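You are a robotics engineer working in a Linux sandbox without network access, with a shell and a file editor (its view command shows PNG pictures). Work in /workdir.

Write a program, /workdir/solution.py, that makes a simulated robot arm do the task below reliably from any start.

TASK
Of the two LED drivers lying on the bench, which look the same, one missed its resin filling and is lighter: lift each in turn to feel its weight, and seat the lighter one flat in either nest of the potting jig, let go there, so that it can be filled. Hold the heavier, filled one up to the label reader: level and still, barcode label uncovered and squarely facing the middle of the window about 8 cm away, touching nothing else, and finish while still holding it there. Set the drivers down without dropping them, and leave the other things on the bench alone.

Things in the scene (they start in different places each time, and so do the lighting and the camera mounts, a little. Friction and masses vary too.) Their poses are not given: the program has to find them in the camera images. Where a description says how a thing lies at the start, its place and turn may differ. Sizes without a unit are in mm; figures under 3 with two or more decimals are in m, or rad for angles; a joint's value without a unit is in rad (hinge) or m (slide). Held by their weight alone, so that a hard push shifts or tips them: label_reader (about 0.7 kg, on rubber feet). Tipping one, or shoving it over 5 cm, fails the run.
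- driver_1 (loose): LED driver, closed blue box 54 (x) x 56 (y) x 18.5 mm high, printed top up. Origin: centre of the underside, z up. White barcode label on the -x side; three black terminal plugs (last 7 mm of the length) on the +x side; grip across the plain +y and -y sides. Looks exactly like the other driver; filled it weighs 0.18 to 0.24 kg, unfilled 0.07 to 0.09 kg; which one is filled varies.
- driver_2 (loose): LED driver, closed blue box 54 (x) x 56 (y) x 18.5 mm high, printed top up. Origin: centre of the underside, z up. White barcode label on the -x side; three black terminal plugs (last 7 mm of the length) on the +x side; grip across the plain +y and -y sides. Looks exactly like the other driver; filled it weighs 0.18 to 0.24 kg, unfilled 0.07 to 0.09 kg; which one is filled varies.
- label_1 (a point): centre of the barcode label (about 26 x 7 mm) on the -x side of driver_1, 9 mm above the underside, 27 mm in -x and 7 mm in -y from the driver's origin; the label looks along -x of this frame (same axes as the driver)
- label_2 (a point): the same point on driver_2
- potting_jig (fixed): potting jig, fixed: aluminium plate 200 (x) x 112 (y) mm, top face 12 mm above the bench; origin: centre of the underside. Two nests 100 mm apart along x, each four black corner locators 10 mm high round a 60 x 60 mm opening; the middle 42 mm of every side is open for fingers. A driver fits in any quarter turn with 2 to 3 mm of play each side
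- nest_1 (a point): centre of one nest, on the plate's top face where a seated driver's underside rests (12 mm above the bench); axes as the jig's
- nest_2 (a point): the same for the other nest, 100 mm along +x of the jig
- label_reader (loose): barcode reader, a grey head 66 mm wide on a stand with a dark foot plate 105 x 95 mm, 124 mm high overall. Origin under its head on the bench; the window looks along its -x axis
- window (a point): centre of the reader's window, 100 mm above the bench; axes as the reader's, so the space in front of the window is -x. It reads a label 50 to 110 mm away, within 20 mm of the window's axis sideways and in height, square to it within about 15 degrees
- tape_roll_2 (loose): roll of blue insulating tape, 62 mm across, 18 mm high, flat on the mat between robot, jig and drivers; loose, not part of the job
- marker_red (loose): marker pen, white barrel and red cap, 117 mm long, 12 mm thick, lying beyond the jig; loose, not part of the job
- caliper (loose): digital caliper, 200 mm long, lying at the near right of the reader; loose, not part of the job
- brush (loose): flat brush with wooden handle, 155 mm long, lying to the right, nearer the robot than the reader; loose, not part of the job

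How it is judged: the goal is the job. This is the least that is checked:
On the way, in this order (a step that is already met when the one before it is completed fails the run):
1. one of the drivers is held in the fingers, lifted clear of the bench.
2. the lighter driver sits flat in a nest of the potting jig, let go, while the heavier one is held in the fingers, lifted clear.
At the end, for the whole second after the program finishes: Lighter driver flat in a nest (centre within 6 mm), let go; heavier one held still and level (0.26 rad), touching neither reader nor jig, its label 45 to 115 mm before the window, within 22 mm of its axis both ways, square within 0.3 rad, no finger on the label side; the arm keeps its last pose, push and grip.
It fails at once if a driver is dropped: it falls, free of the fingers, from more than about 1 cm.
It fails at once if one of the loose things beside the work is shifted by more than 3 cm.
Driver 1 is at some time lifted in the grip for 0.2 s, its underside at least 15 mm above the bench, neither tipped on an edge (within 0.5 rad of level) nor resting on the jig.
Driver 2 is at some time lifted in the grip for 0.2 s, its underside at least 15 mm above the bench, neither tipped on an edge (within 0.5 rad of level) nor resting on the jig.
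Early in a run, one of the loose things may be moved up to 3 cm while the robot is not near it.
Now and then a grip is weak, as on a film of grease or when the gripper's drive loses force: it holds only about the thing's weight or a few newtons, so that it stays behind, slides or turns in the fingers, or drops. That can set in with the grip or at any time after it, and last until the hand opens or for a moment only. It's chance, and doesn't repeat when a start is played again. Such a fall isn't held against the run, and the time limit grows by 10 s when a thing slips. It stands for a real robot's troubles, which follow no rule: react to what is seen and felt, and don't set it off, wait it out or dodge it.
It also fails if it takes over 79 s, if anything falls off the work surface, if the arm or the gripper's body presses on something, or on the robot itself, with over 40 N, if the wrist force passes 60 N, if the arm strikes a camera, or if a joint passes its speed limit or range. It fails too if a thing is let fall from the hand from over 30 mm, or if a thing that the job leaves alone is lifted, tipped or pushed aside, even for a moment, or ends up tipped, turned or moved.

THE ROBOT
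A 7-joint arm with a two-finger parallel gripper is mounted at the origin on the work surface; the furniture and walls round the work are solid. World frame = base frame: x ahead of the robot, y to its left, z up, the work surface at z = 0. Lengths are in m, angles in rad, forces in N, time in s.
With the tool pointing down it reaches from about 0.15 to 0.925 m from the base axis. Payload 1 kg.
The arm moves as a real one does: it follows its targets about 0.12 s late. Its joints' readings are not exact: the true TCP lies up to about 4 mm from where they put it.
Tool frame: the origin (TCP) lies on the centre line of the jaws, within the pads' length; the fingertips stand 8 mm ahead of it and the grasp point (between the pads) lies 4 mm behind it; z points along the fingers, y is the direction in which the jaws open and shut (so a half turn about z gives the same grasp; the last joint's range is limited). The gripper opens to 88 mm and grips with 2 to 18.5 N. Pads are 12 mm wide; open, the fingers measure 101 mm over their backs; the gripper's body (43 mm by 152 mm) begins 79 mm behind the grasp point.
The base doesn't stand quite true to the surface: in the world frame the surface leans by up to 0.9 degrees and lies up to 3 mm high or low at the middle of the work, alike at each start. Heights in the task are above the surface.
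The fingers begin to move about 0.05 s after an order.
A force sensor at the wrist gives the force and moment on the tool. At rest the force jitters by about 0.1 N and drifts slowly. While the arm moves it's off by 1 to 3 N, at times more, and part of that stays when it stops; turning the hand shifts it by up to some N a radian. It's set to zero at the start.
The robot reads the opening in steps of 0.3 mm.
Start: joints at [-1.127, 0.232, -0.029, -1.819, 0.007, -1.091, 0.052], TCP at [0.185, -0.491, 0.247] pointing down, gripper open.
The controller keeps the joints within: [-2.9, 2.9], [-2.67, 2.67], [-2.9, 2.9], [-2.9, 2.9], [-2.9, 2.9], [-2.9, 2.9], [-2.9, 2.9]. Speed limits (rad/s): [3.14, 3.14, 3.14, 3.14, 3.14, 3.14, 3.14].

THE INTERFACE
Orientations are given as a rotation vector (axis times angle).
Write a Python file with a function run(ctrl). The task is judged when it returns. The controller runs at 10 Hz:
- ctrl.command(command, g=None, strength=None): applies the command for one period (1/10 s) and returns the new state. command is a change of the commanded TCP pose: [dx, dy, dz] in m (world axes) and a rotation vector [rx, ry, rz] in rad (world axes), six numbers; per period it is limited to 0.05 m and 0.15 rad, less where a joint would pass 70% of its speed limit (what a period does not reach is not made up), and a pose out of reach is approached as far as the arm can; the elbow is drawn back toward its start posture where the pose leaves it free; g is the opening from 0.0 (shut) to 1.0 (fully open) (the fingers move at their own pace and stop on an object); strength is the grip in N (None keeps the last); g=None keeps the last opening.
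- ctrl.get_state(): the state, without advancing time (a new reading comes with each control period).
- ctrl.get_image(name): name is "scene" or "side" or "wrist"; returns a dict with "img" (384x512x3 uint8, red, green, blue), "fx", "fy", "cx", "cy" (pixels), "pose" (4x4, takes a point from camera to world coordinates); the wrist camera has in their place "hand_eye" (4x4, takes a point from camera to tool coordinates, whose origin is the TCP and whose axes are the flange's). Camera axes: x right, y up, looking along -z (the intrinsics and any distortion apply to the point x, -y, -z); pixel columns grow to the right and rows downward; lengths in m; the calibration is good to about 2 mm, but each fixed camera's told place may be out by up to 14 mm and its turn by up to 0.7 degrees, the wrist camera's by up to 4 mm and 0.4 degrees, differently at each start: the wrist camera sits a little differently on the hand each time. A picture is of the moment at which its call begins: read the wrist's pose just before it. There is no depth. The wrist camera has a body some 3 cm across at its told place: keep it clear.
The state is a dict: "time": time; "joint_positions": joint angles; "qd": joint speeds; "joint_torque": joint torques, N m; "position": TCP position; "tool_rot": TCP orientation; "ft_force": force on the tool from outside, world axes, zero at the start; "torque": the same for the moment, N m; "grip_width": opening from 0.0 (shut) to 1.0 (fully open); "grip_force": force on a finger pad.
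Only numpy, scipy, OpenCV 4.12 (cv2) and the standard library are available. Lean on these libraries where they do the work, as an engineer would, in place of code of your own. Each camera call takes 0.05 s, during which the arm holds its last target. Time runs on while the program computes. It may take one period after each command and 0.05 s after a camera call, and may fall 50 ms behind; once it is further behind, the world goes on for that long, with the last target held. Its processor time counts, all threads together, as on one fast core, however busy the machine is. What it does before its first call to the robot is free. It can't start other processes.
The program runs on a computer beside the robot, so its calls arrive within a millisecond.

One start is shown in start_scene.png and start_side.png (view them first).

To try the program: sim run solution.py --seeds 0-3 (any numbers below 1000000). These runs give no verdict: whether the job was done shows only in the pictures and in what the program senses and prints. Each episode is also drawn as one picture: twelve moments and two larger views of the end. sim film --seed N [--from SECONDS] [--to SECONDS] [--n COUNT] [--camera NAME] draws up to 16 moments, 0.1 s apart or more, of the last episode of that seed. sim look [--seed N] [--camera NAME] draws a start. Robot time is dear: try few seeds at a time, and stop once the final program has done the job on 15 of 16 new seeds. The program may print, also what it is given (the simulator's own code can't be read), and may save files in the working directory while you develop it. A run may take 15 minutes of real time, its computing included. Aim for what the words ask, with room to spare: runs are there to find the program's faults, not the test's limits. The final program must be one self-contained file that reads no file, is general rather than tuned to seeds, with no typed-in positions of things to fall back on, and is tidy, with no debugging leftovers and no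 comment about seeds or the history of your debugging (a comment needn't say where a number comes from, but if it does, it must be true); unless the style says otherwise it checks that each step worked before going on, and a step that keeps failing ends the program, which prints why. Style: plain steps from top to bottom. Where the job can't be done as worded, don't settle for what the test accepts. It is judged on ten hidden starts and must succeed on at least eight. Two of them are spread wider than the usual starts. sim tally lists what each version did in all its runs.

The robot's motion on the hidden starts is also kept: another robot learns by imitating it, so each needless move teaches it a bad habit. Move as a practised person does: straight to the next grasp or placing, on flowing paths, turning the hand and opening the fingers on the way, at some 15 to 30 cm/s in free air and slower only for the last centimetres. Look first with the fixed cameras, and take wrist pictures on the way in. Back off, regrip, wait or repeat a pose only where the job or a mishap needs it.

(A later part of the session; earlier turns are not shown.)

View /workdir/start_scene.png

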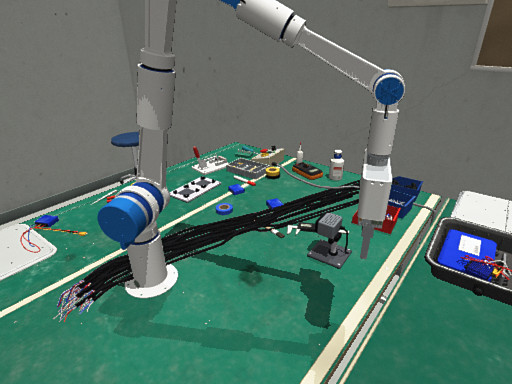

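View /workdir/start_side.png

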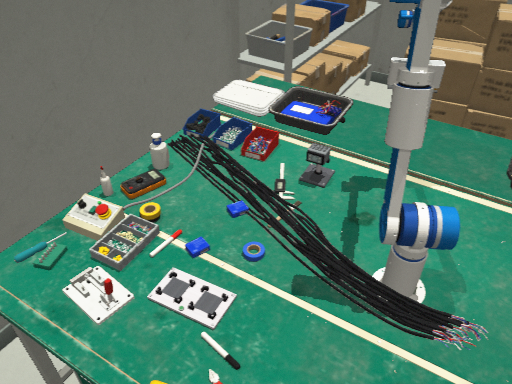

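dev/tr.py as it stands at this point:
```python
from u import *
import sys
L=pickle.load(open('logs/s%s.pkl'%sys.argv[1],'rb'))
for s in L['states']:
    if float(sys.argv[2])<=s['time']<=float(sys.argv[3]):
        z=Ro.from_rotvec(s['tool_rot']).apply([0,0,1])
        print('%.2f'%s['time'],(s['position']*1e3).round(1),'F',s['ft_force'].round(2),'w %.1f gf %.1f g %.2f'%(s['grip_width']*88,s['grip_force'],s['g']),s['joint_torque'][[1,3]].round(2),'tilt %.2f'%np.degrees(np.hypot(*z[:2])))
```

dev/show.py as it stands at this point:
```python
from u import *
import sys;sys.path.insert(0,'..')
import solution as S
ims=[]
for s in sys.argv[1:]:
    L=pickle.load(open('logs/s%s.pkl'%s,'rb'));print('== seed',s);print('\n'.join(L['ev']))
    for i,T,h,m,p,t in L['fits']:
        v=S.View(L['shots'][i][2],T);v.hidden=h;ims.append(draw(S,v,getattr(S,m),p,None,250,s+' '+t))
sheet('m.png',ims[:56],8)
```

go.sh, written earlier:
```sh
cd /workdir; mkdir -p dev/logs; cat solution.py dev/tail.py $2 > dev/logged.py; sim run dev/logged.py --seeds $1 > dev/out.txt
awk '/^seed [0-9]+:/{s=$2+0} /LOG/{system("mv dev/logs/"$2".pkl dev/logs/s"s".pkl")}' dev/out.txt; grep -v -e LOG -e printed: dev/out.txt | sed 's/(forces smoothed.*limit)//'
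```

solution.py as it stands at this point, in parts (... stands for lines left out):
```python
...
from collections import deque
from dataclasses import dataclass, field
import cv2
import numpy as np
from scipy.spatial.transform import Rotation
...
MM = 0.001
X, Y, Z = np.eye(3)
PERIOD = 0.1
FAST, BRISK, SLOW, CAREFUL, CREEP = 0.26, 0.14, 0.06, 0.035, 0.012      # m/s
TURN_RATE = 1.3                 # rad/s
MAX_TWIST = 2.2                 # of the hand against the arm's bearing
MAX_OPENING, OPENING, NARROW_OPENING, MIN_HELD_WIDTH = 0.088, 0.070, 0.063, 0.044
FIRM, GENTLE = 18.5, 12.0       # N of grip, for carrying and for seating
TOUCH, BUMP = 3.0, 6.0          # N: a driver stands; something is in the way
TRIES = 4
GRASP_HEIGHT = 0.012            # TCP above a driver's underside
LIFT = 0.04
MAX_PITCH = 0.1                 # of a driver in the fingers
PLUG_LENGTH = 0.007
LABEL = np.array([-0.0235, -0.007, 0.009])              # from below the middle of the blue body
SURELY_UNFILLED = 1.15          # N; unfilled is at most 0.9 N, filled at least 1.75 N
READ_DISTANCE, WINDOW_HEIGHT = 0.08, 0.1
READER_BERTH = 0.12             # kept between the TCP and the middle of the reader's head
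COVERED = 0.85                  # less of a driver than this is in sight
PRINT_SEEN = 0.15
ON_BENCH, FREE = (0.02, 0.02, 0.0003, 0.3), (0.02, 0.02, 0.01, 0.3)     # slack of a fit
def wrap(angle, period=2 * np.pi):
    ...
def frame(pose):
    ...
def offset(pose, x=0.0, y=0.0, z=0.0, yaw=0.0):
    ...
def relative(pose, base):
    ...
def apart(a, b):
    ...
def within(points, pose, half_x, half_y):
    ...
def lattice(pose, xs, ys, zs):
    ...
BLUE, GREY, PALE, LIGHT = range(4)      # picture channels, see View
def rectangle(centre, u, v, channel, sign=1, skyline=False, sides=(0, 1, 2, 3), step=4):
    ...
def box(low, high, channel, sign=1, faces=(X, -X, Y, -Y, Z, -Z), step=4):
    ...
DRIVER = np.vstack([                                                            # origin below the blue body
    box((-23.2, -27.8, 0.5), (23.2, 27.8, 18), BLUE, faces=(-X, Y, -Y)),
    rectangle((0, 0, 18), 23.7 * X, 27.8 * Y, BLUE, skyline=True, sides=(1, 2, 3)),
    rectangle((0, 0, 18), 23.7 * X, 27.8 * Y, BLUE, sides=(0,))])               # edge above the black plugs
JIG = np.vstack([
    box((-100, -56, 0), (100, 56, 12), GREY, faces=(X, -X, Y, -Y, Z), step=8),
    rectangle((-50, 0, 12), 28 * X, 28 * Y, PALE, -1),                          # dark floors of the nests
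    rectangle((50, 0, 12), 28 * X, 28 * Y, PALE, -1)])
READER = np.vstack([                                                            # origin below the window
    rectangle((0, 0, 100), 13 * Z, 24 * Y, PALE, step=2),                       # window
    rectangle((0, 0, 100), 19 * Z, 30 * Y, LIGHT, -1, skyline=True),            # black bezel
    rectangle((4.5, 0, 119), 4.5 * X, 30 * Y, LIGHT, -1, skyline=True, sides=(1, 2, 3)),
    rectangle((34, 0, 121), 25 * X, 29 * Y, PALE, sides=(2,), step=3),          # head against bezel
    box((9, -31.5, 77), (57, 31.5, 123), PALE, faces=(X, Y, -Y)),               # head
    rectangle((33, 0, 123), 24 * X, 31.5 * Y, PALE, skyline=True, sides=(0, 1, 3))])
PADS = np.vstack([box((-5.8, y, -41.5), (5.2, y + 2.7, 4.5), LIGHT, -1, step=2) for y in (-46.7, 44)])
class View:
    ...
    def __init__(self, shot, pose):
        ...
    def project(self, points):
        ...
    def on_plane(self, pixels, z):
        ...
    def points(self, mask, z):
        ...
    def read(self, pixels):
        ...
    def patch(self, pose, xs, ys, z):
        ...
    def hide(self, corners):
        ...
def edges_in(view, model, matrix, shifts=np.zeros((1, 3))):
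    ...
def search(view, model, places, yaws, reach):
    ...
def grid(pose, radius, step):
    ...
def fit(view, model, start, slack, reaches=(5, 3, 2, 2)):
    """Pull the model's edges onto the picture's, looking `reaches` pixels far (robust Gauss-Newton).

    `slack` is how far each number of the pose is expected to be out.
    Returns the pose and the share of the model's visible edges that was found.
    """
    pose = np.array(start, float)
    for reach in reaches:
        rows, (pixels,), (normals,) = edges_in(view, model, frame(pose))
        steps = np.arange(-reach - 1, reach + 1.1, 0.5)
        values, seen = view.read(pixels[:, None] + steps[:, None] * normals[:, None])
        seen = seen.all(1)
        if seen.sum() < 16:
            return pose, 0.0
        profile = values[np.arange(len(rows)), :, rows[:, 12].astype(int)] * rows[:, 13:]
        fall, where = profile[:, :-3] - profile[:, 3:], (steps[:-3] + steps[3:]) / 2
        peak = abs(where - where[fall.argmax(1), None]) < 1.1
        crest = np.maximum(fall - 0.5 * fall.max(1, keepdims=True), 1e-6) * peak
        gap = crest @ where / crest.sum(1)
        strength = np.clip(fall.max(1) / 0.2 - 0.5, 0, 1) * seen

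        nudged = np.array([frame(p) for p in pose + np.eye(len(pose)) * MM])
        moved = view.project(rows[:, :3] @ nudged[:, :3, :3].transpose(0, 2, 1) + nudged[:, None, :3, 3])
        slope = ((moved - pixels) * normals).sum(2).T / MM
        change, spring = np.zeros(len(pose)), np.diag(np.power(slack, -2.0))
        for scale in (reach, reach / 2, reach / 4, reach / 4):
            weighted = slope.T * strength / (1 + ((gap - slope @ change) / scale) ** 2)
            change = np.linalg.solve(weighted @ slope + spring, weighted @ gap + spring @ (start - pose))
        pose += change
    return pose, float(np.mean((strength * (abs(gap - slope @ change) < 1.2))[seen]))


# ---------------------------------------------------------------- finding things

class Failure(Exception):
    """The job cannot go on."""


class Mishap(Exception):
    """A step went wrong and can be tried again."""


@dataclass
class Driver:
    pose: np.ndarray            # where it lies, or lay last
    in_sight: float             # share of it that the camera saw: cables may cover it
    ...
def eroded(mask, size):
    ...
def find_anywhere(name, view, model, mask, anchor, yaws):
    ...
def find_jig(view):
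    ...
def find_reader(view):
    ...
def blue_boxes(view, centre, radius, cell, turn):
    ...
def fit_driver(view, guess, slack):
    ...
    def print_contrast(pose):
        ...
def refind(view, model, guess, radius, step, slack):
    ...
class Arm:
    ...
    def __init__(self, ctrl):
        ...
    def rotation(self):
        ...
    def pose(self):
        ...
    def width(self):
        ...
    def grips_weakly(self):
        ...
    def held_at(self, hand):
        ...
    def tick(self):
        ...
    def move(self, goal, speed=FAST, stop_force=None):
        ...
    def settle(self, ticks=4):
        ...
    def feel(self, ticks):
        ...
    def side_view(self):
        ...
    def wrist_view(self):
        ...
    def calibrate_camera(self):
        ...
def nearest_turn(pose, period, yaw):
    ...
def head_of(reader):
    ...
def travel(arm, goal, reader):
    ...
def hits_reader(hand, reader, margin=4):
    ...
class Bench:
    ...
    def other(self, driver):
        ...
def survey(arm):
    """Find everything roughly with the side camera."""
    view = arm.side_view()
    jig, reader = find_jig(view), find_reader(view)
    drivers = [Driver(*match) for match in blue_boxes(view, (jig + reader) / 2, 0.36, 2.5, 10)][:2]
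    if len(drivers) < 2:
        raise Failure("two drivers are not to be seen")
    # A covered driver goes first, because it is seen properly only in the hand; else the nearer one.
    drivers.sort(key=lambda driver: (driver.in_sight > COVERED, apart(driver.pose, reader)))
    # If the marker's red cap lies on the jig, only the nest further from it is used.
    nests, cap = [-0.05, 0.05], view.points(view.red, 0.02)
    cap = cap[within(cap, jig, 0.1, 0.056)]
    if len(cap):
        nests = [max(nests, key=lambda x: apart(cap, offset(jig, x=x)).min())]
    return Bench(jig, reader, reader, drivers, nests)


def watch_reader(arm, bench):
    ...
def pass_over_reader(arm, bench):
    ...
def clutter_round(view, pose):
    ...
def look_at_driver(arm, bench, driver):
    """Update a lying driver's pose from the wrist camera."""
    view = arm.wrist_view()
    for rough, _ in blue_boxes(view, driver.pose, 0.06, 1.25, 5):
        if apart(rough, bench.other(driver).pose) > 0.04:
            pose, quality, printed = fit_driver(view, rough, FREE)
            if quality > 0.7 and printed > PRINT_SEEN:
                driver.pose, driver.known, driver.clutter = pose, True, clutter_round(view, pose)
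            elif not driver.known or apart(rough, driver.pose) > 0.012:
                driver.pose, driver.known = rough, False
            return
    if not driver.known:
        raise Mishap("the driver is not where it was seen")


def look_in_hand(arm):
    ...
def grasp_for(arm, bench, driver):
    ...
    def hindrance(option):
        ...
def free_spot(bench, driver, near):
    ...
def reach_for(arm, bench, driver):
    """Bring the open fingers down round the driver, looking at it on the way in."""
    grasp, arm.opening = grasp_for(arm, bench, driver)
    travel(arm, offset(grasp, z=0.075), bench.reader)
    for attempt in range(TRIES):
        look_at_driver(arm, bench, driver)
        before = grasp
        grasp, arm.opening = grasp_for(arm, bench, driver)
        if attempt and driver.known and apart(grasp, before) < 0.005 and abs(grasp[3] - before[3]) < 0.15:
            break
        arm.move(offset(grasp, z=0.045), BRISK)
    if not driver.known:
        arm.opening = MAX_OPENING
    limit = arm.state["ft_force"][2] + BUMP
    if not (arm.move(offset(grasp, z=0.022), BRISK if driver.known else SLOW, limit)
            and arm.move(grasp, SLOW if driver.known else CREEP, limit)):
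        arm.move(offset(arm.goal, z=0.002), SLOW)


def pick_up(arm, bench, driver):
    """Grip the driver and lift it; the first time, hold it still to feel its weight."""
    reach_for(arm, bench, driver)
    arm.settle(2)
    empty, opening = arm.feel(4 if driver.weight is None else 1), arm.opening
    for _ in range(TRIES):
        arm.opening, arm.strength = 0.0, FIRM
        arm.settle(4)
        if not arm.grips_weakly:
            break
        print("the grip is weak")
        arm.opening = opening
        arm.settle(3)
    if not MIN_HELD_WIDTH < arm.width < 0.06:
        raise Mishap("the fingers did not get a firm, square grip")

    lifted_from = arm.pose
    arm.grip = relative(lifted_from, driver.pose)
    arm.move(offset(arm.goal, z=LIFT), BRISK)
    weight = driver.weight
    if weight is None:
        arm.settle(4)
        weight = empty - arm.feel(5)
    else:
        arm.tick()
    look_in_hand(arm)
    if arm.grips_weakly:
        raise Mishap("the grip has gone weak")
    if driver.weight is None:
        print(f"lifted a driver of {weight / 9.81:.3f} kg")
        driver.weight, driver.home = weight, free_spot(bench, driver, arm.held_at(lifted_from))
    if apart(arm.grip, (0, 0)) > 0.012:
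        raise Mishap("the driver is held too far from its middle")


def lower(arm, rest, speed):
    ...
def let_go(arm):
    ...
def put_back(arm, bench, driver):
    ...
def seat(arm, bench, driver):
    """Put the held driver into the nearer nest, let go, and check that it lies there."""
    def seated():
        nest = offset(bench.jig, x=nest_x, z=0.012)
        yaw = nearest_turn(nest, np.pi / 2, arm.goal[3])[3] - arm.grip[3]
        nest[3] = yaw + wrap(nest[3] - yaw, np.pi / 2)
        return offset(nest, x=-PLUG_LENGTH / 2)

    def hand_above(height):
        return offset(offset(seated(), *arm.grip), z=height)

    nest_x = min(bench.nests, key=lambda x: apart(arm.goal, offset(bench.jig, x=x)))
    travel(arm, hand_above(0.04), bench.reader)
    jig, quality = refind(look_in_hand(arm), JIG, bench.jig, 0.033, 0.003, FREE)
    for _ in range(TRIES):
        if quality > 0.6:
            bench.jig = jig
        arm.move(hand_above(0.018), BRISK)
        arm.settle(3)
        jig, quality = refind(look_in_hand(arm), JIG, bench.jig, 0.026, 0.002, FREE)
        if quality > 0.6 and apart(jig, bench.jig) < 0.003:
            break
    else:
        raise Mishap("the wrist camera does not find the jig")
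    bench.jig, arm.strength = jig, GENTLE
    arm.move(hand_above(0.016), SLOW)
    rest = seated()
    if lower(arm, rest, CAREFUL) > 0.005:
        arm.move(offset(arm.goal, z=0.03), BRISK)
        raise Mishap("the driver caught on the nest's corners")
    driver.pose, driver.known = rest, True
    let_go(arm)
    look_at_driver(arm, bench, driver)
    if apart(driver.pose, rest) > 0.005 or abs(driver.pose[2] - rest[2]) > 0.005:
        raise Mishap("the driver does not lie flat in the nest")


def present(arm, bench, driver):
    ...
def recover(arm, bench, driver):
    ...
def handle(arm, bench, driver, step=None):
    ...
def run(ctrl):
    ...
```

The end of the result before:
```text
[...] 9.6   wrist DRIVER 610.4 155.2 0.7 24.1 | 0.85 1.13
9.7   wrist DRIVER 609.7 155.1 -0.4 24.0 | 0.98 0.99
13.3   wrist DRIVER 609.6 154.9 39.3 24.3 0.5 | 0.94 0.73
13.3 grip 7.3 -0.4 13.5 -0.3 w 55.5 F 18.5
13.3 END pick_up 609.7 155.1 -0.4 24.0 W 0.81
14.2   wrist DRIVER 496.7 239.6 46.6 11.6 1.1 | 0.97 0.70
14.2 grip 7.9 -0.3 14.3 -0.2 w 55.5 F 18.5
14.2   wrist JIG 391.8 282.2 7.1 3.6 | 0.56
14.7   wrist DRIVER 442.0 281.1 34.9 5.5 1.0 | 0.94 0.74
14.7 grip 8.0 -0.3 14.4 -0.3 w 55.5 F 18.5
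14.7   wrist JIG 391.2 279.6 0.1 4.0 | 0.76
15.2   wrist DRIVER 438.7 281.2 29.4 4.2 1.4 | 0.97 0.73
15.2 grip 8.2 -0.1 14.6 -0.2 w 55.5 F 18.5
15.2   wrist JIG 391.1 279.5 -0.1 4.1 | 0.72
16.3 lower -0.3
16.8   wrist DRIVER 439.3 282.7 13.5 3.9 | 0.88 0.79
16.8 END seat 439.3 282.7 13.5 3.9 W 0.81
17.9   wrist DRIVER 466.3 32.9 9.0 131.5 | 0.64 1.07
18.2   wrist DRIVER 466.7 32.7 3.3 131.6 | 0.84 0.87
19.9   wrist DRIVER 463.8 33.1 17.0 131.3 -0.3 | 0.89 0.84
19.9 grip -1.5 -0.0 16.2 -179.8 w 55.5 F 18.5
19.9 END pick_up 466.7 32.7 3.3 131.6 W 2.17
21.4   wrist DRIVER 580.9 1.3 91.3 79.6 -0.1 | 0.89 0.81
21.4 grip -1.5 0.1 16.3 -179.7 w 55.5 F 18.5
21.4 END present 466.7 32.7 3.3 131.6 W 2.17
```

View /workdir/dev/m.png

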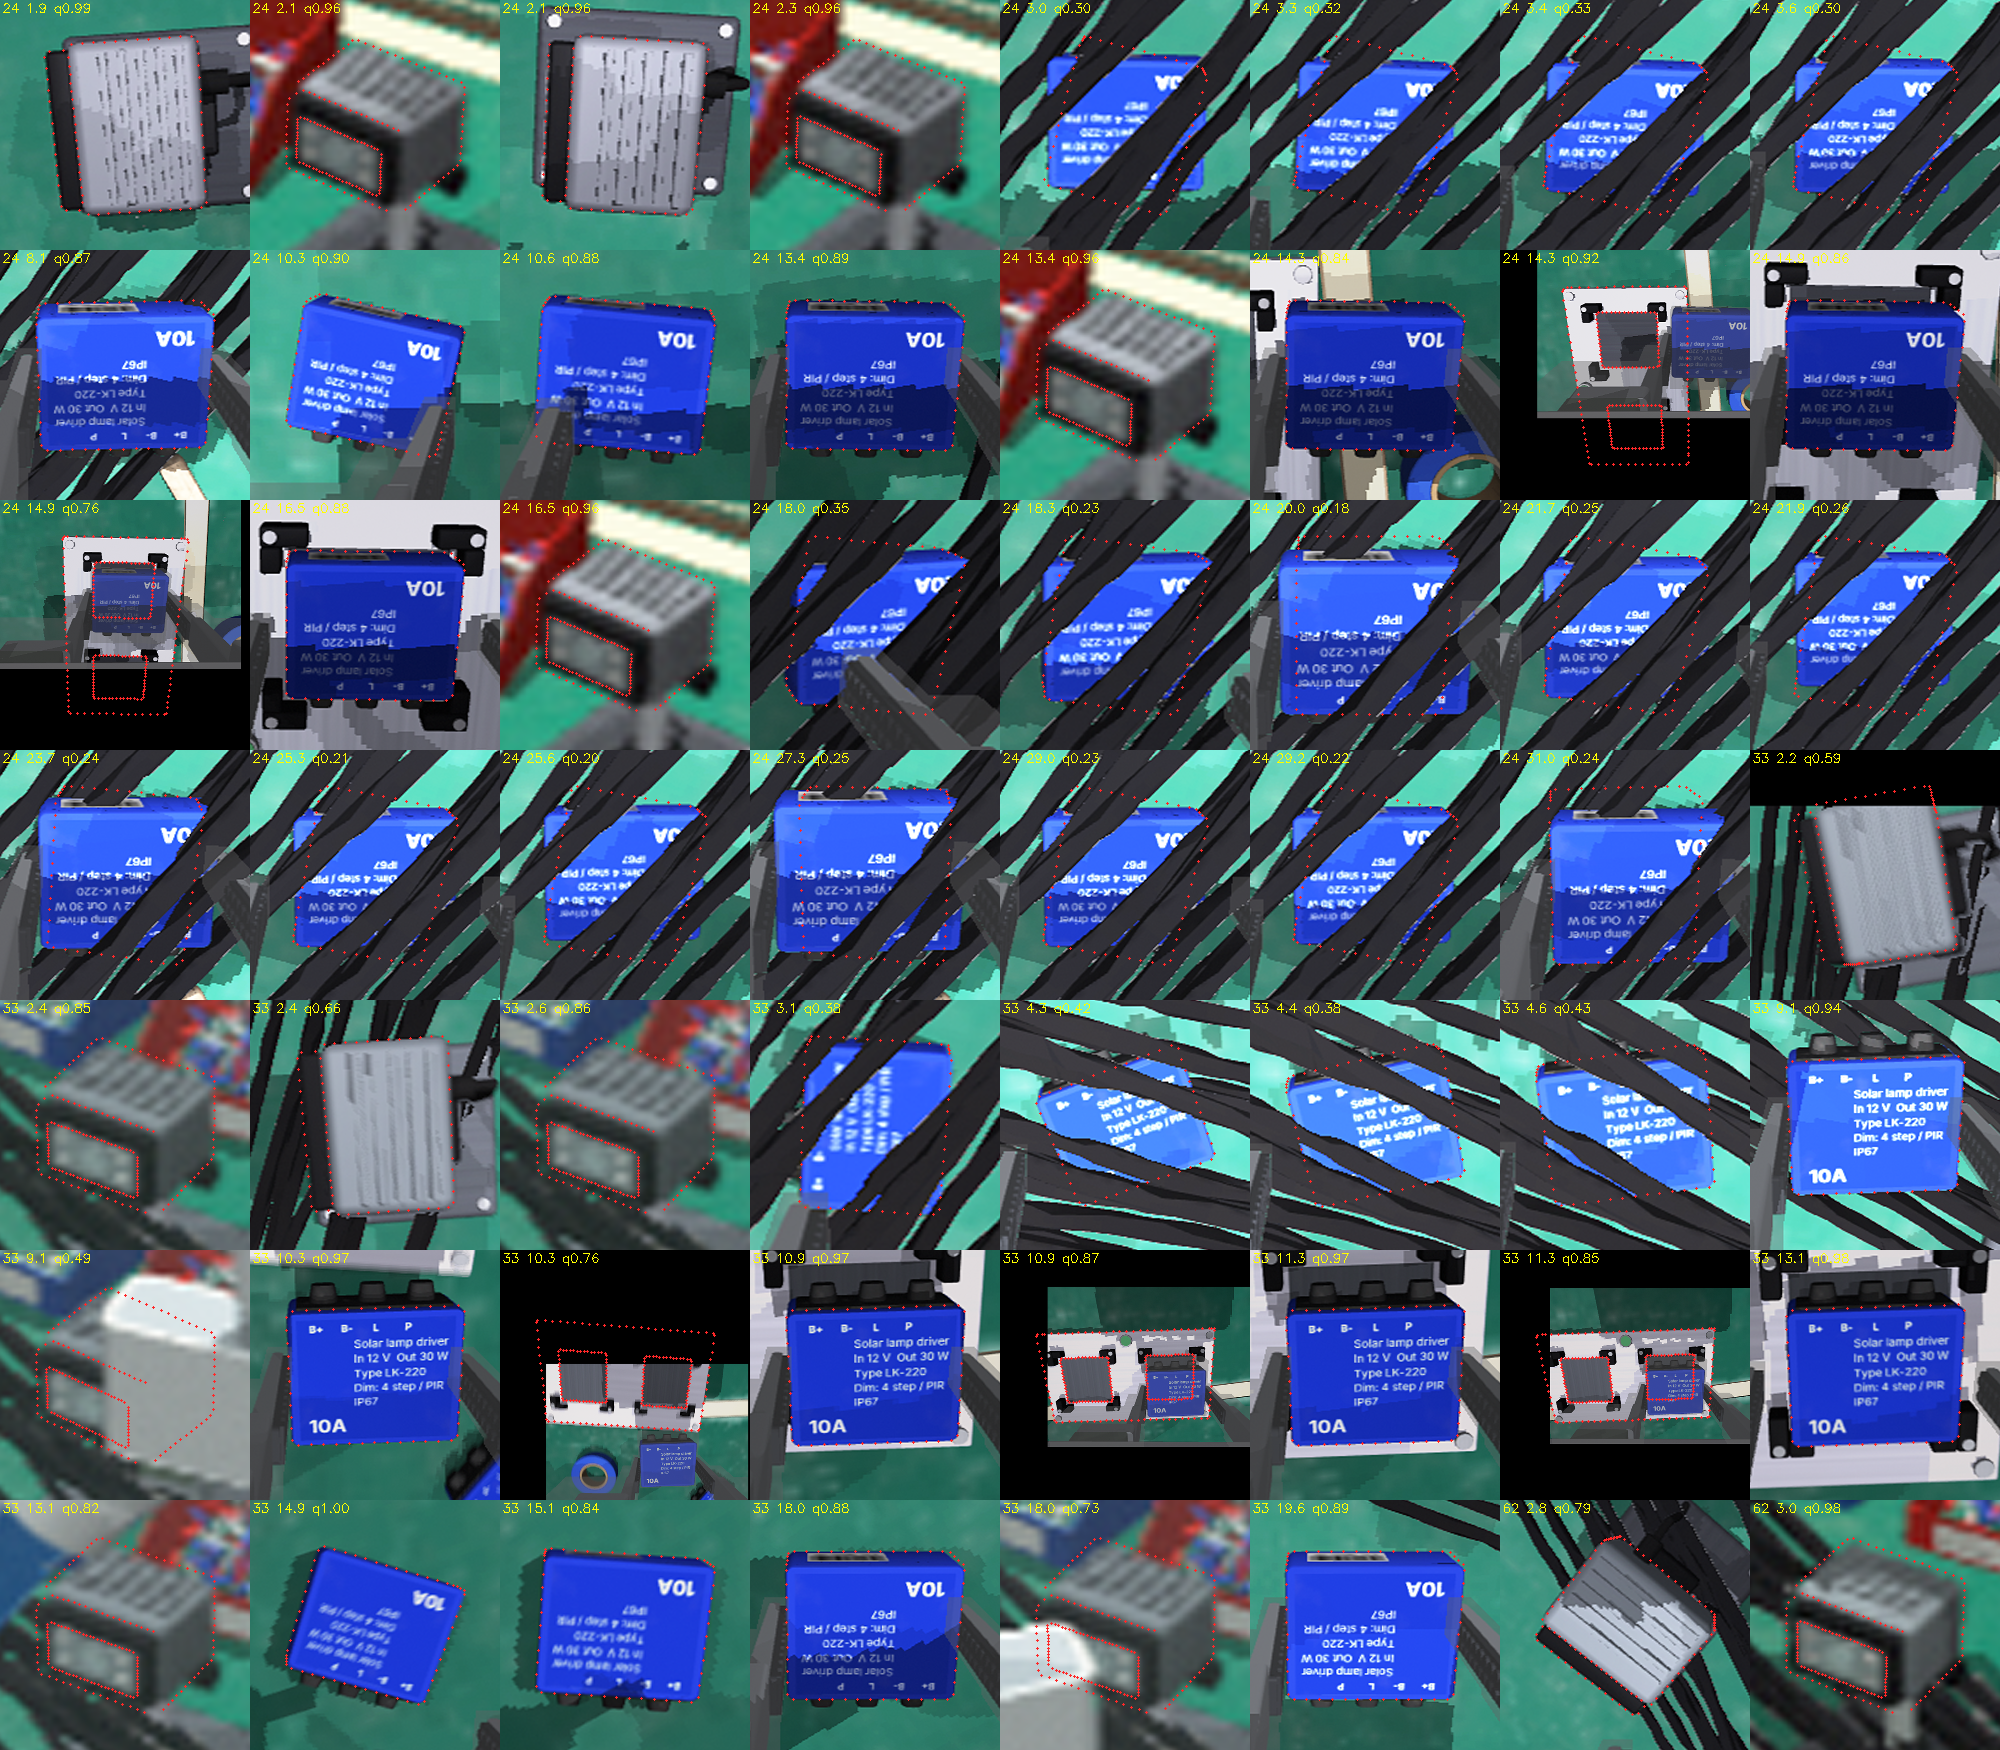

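```bash
cd /workdir; python3 - <<'E'
s=open('solution.py').read()
def rep(a,b):
    global s
    assert a in s,a
    s=s.replace(a,b)
rep("    in_sight: float             # share of it that the camera saw: cables may cover it","    covered: bool               # cables hide part of it")
rep("drivers = [Driver(*match) for match in blue_boxes(view, (jig + reader) / 2, 0.36, 2.5, 10)][:2]","drivers = [Driver(pose, share < 0.85) for pose, share in blue_boxes(view, (jig + reader) / 2, 0.36, 2.5, 10)][:2]")
rep("driver.in_sight > COVERED","not driver.covered")
a=s.index("COVERED = ");s=s[:a]+s[s.index("\n",a)+1:]
rep("""            if quality > 0.7 and printed > PRINT_SEEN:
""","""            driver.covered = quality < 0.7 or printed < PRINT_SEEN
            if not driver.covered:
""")
rep("""    if not (arm.move(offset(grasp, z=0.022), BRISK if driver.known else SLOW, limit)
            and arm.move(grasp, SLOW if driver.known else CREEP, limit)):
        arm.move""","""    free = arm.move(offset(grasp, z=0.022), BRISK if driver.known else SLOW, limit)
    if free and not driver.covered:
        # The hand is slow now, so this picture is the sharpest: it sets the height.
        look_at_driver(arm, bench, driver)
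        grasp[2] = driver.pose[2] + GRASP_HEIGHT
    if not (free and arm.move(grasp, SLOW if driver.known else CREEP, limit)):
        arm.move""")
rep("    arm.move(offset(arm.goal, z=LIFT), BRISK)","    arm.move(offset(arm.goal, z=LIFT + 0.015 * driver.covered), BRISK)")
rep("""    else:
        arm.tick()
    look_in_hand""","""    else:
        arm.settle(3 if driver.covered else 1)
    look_in_hand""")
rep("CAREFUL) > 0.005","CAREFUL) > 0.007")
open('solution.py','w').write(s)
E
cd dev; python3 tr.py 62 10.9 12.1; bash go.sh 24; bash go.sh 4-11; python3 show.py 24 4 5 6 7 8 9 10 11 | grep -e == -e lower -e grip -e "wrist READER" -e JIG
```

```text
10.97 [407.6 240.4  47.4] F [ 0.06  0.46 -0.93] w 55.9 gf 18.5 g 0.00 [-12.27   4.68] tilt 0.10
11.12 [408.1 241.7  43.5] F [ 0.04  0.16 -0.95] w 55.9 gf 12.0 g 0.00 [-12.05   4.49] tilt 0.13
11.22 [408.4 242.7  43. ] F [ 0.12  0.02 -0.63] w 55.9 gf 12.0 g 0.00 [-10.67   3.45] tilt 0.07
11.32 [409. 243.  42.] F [ 0.13 -0.02 -0.47] w 55.9 gf 12.0 g 0.00 [-10.29   2.85] tilt 0.15
11.42 [408.5 242.1  39.7] F [ 0.17  0.11 -0.4 ] w 55.9 gf 12.0 g 0.00 [-10.4    3.06] tilt 0.11
11.52 [407.8 241.3  36.6] F [-0.01 -0.22 -0.61] w 55.9 gf 12.0 g 0.00 [-10.59   3.18] tilt 0.06
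11.62 [407.6 241.   33.3] F [ 0.3  -0.27 -1.01] w 55.9 gf 12.0 g 0.00 [-11.21   3.06] tilt 0.06
11.72 [407.5 240.9  30.4] F [ 0.17  0.35 -0.72] w 55.9 gf 12.0 g 0.00 [-11.43   2.98] tilt 0.07
11.82 [407.6 240.7  28.5] F [-1.47 -0.34  9.65] w 55.9 gf 12.0 g 0.00 [-8.57  2.35] tilt 0.09
11.92 [408.3 241.2  27.7] F [ 0.23 -0.09  0.14] w 59.9 gf 0.0 g 0.80 [-12.21   2.61] tilt 0.12
12.02 [407.6 240.9  27.6] F [ 0.11  0.17 -0.17] w 68.5 gf 0.0 g 0.80 [-15.78   2.72] tilt 0.09
seed 24: ran (24.3 s, 0.35 s of it while the program computed)
  peaks : {'wrist_N': 8.5, 'joint_speed': 0.36}
    lifted a driver of 0.228 kg
    lifted a driver of 0.080 kg
    done: the lighter driver is in its nest, the heavier one is before the reader
seed 24 drawn, picture: /workdir/pics/film_17_24.png
1 run
seed 4: ran (21.59 s, 0.34 s of it while the program computed)
  peaks : {'wrist_N': 6.95, 'joint_speed': 0.35}
    lifted a driver of 0.214 kg
    lifted a driver of 0.100 kg
    done: the lighter driver is in its nest, the heavier one is before the reader
seed 5: ran (17.6 s, 0.35 s of it while the program computed)
  peaks : {'wrist_N': 2.66, 'joint_speed': 0.41}
    lifted a driver of 0.085 kg
    lifted a driver of 0.190 kg
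    done: the lighter driver is in its nest, the heavier one is before the reader
seed 6: ran (18.3 s, 0.35 s of it while the program computed)
  peaks : {'wrist_N': 7.41, 'joint_speed': 0.46}
    lifted a driver of 0.088 kg
    lifted a driver of 0.226 kg
    done: the lighter driver is in its nest, the heavier one is before the reader
seed 7: ran (21.11 s, 0.36 s of it while the program computed)
  peaks : {'wrist_N': 8.73, 'joint_speed': 0.35}
    lifted a driver of 0.184 kg
    lifted a driver of 0.101 kg
    done: the lighter driver is in its nest, the heavier one is before the reader
seed 8: ran (21.13 s, 0.38 s of it while the program computed)
  peaks : {'wrist_N': 5.96, 'joint_speed': 0.31}
    lifted a driver of 0.209 kg
    lifted a driver of 0.098 kg
    done: the lighter driver is in its nest, the heavier one is before the reader
seed 9: ran (21.25 s, 0.3 s of it while the program computed)
  peaks : {'wrist_N': 7.46, 'joint_speed': 0.37}
    lifted a driver of 0.234 kg
    lifted a driver of 0.101 kg
    done: the lighter driver is in its nest, the heavier one is before the reader
seed 10: ran (20.48 s, 0.33 s of it while the program computed)
  peaks : {'wrist_N': 6.09, 'joint_speed': 0.44}
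    lifted a driver of 0.202 kg
    lifted a driver of 0.096 kg
    done: the lighter driver is in its nest, the heavier one is before the reader
seed 11: ran (21.72 s, 0.33 s of it while the program computed)
  peaks : {'wrist_N': 8.78, 'joint_speed': 0.25}
    lifted a driver of 0.081 kg
    the driver has slid in the fingers
    lifted a driver of 0.206 kg
    done: the lighter driver is in its nest, the heavier one is before the reader
seed 4 drawn, picture: /workdir/pics/film_25_4.png
seed 5 drawn, picture: /workdir/pics/film_25_5.png
seed 6 drawn, picture: /workdir/pics/film_25_6.png
seed 7 drawn, picture: /workdir/pics/film_25_7.png
seed 8 drawn, picture: /workdir/pics/film_25_8.png
seed 9 drawn, picture: /workdir/pics/film_25_9.png
seed 10 drawn, picture: /workdir/pics/film_25_10.png
seed 11 drawn, picture: /workdir/pics/film_25_11.png
8 run
== seed 24
1.9   wrist READER 513.6 -241.9 0.0 -99.9 | 0.99
2.1   wrist READER 513.8 -241.3 -0.1 -100.1 | 0.96
8.2 grip -0.2 0.2 13.1 178.9 w 55.9 F 18.5
9.4 lower -0.1
13.7 grip -0.1 0.0 12.5 -179.4 w 55.9 F 18.5
14.6 grip -0.2 0.0 12.6 -179.3 w 55.9 F 18.5
14.6   wrist JIG 421.5 260.9 -0.4 -5.8 | 0.92
15.1 grip -0.2 0.0 12.7 -179.3 w 55.9 F 18.5
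15.1   wrist JIG 420.6 260.7 -0.2 -5.9 | 0.75
16.2 lower -0.4
20.6 grip -0.2 0.1 12.8 179.8 w 55.9 F 18.5
22.9 grip 0.0 0.1 12.5 179.7 w 55.9 F 18.5
== seed 4
2.4   wrist READER 560.7 -77.1 0.0 -90.6 | 0.90
6.5 grip 0.7 0.2 12.4 179.9 w 55.9 F 18.5
7.5 lower -0.1
11.7 grip -0.9 -0.3 12.4 0.2 w 55.9 F 18.5
12.6 grip -0.6 -0.1 12.8 0.2 w 55.9 F 18.5
12.6   wrist JIG 514.7 267.7 0.0 4.2 | 0.93
13.1 grip -0.4 -0.1 13.0 0.2 w 55.9 F 18.5
13.1   wrist JIG 513.8 268.0 -1.5 4.3 | 0.94
14.2 lower 1.4
17.8 grip 0.5 0.1 12.6 -179.9 w 55.9 F 18.5
20.2 grip 0.5 0.0 12.6 -180.0 w 55.9 F 18.5
== seed 5
2.5   wrist READER 570.5 -102.0 -0.1 -88.6 | 0.63
6.6 grip -0.2 -0.2 11.8 0.1 w 55.9 F 18.5
8.3 grip 0.3 -0.1 12.5 -0.1 w 55.9 F 18.5
8.3   wrist JIG 480.2 305.8 -1.7 -8.6 | 0.72
8.8 grip 0.4 -0.1 12.7 0.0 w 55.9 F 18.5
8.8   wrist JIG 479.7 305.0 -0.9 -8.7 | 0.86
9.9 lower 0.5
14.4 grip -0.8 -0.2 12.9 0.1 w 55.9 F 18.5
16.2 grip -0.5 -0.0 13.3 0.0 w 55.9 F 18.5
== seed 6
2.5   wrist READER 529.7 -116.0 0.0 -104.6 | 0.45
2.6   wrist READER 532.9 -102.4 -0.1 -105.1 | 0.66
6.8 grip -0.0 -0.2 12.3 0.0 w 55.9 F 18.5
8.4 grip 0.0 -0.3 12.2 0.2 w 55.9 F 18.5
8.4   wrist JIG 386.3 295.4 -0.4 5.2 | 0.90
8.9 grip 0.4 -0.1 12.9 0.1 w 55.9 F 18.5
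8.9   wrist JIG 386.3 293.4 0.9 5.9 | 0.96
10.1 lower -0.6
14.7 grip -0.6 -0.2 12.7 -0.1 w 55.9 F 18.5
16.9 grip -0.7 -0.3 12.7 -0.1 w 55.9 F 18.5
== seed 7
2.4   wrist READER 576.1 -154.6 -0.1 -80.9 | 0.84
7.0 grip -0.8 -0.3 12.8 -0.3 w 55.9 F 18.5
8.2 lower -0.0
12.4 grip -0.2 -0.2 12.8 -0.1 w 55.9 F 18.5
13.0 grip -0.3 -0.2 12.7 -0.1 w 55.9 F 18.5
13.0   wrist JIG 462.3 312.5 0.2 -6.6 | 0.93
13.6 grip -0.0 -0.1 13.3 -0.2 w 55.9 F 18.5
13.6   wrist JIG 461.4 312.5 0.2 -6.5 | 0.92
14.8 lower -1.1
18.2 grip -0.5 -0.3 13.1 -0.1 w 55.9 F 18.5
19.8 grip -0.6 -0.3 12.9 -0.0 w 55.9 F 18.5
== seed 8
2.1   wrist READER 548.5 -195.8 -0.0 -91.0 | 0.62
2.2   wrist READER 550.4 -197.0 -0.0 -95.0 | 0.63
6.5 grip 0.2 -0.1 12.4 180.0 w 55.9 F 18.5
7.6 lower -0.0
11.9 grip -1.1 -0.2 12.9 -179.9 w 55.9 F 18.5
12.8 grip -1.0 -0.1 12.8 -179.9 w 55.9 F 18.5
12.8   wrist JIG 401.6 310.1 -0.3 5.6 | 0.97
13.4 grip -0.9 -0.1 12.9 -180.0 w 55.9 F 18.5
13.4   wrist JIG 401.3 307.5 0.5 5.8 | 0.88
14.3 lower 2.4
18.3 grip -0.2 -0.1 12.9 -179.8 w 55.9 F 18.5
19.8 grip 0.0 -0.1 12.9 180.0 w 55.9 F 18.5
== seed 9
2.4   wrist READER 615.6 -162.1 -0.0 -93.6 | 0.73
2.5   wrist READER 614.5 -161.6 -0.0 -93.4 | 0.71
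6.5 grip -0.3 -0.0 10.7 -179.4 w 55.9 F 18.5
7.7 lower -0.0
11.8 grip 0.6 0.1 12.1 -179.3 w 55.9 F 18.5
12.4 grip 0.5 -0.0 12.3 -179.2 w 55.9 F 18.5
12.4   wrist JIG 529.0 194.6 -0.3 0.7 | 0.68
12.9 grip 0.4 -0.0 12.4 -179.2 w 55.9 F 18.5
12.9   wrist JIG 526.9 194.0 -2.2 0.8 | 0.88
14.1 lower 0.1
18.0 grip 1.6 0.0 8.7 -179.9 w 55.9 F 18.5
19.9 grip 1.5 -0.0 8.8 -179.8 w 55.9 F 18.5
== seed 10
2.0   wrist READER 495.5 -192.4 0.0 -79.8 | 0.81
6.2 grip -0.5 -0.2 12.7 -0.1 w 55.5 F 18.5
7.2 lower -0.1
11.6 grip 0.8 -0.2 13.2 -0.2 w 55.5 F 18.5
12.3 grip 1.0 -0.1 13.6 -0.2 w 55.5 F 18.5
12.3   wrist JIG 491.4 205.1 -0.3 -8.5 | 0.95
12.8 grip 1.0 -0.2 13.9 -0.1 w 55.5 F 18.5
12.8   wrist JIG 490.2 205.7 -1.3 -8.4 | 0.92
14.0 lower -0.2
17.6 grip 0.0 -0.2 13.2 -0.4 w 55.5 F 18.5
19.1 grip 0.2 -0.3 13.1 -0.3 w 55.5 F 18.5
== seed 11
2.2   wrist READER 501.6 -136.3 0.0 -104.2 | 0.37
2.4   wrist READER 498.4 -186.2 0.0 -100.3 | 0.44
2.6   wrist READER 496.1 -148.0 -0.0 -102.8 | 0.56
6.6 grip 0.3 -0.0 12.0 179.8 w 55.9 F 18.5
7.3 grip 0.3 -0.0 12.1 179.8 w 55.9 F 18.5
7.3   wrist JIG 476.8 166.2 -0.3 -10.7 | 1.00
7.8 grip 0.1 -0.1 12.5 179.9 w 55.9 F 18.5
7.8   wrist JIG 475.3 164.6 -0.2 -10.4 | 0.88
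9.1 lower -1.4
14.9 lower -2.5
18.8 grip -0.4 -0.1 13.1 180.0 w 55.9 F 18.5
20.4 grip -0.4 -0.1 13.0 180.0 w 55.9 F 18.5
```

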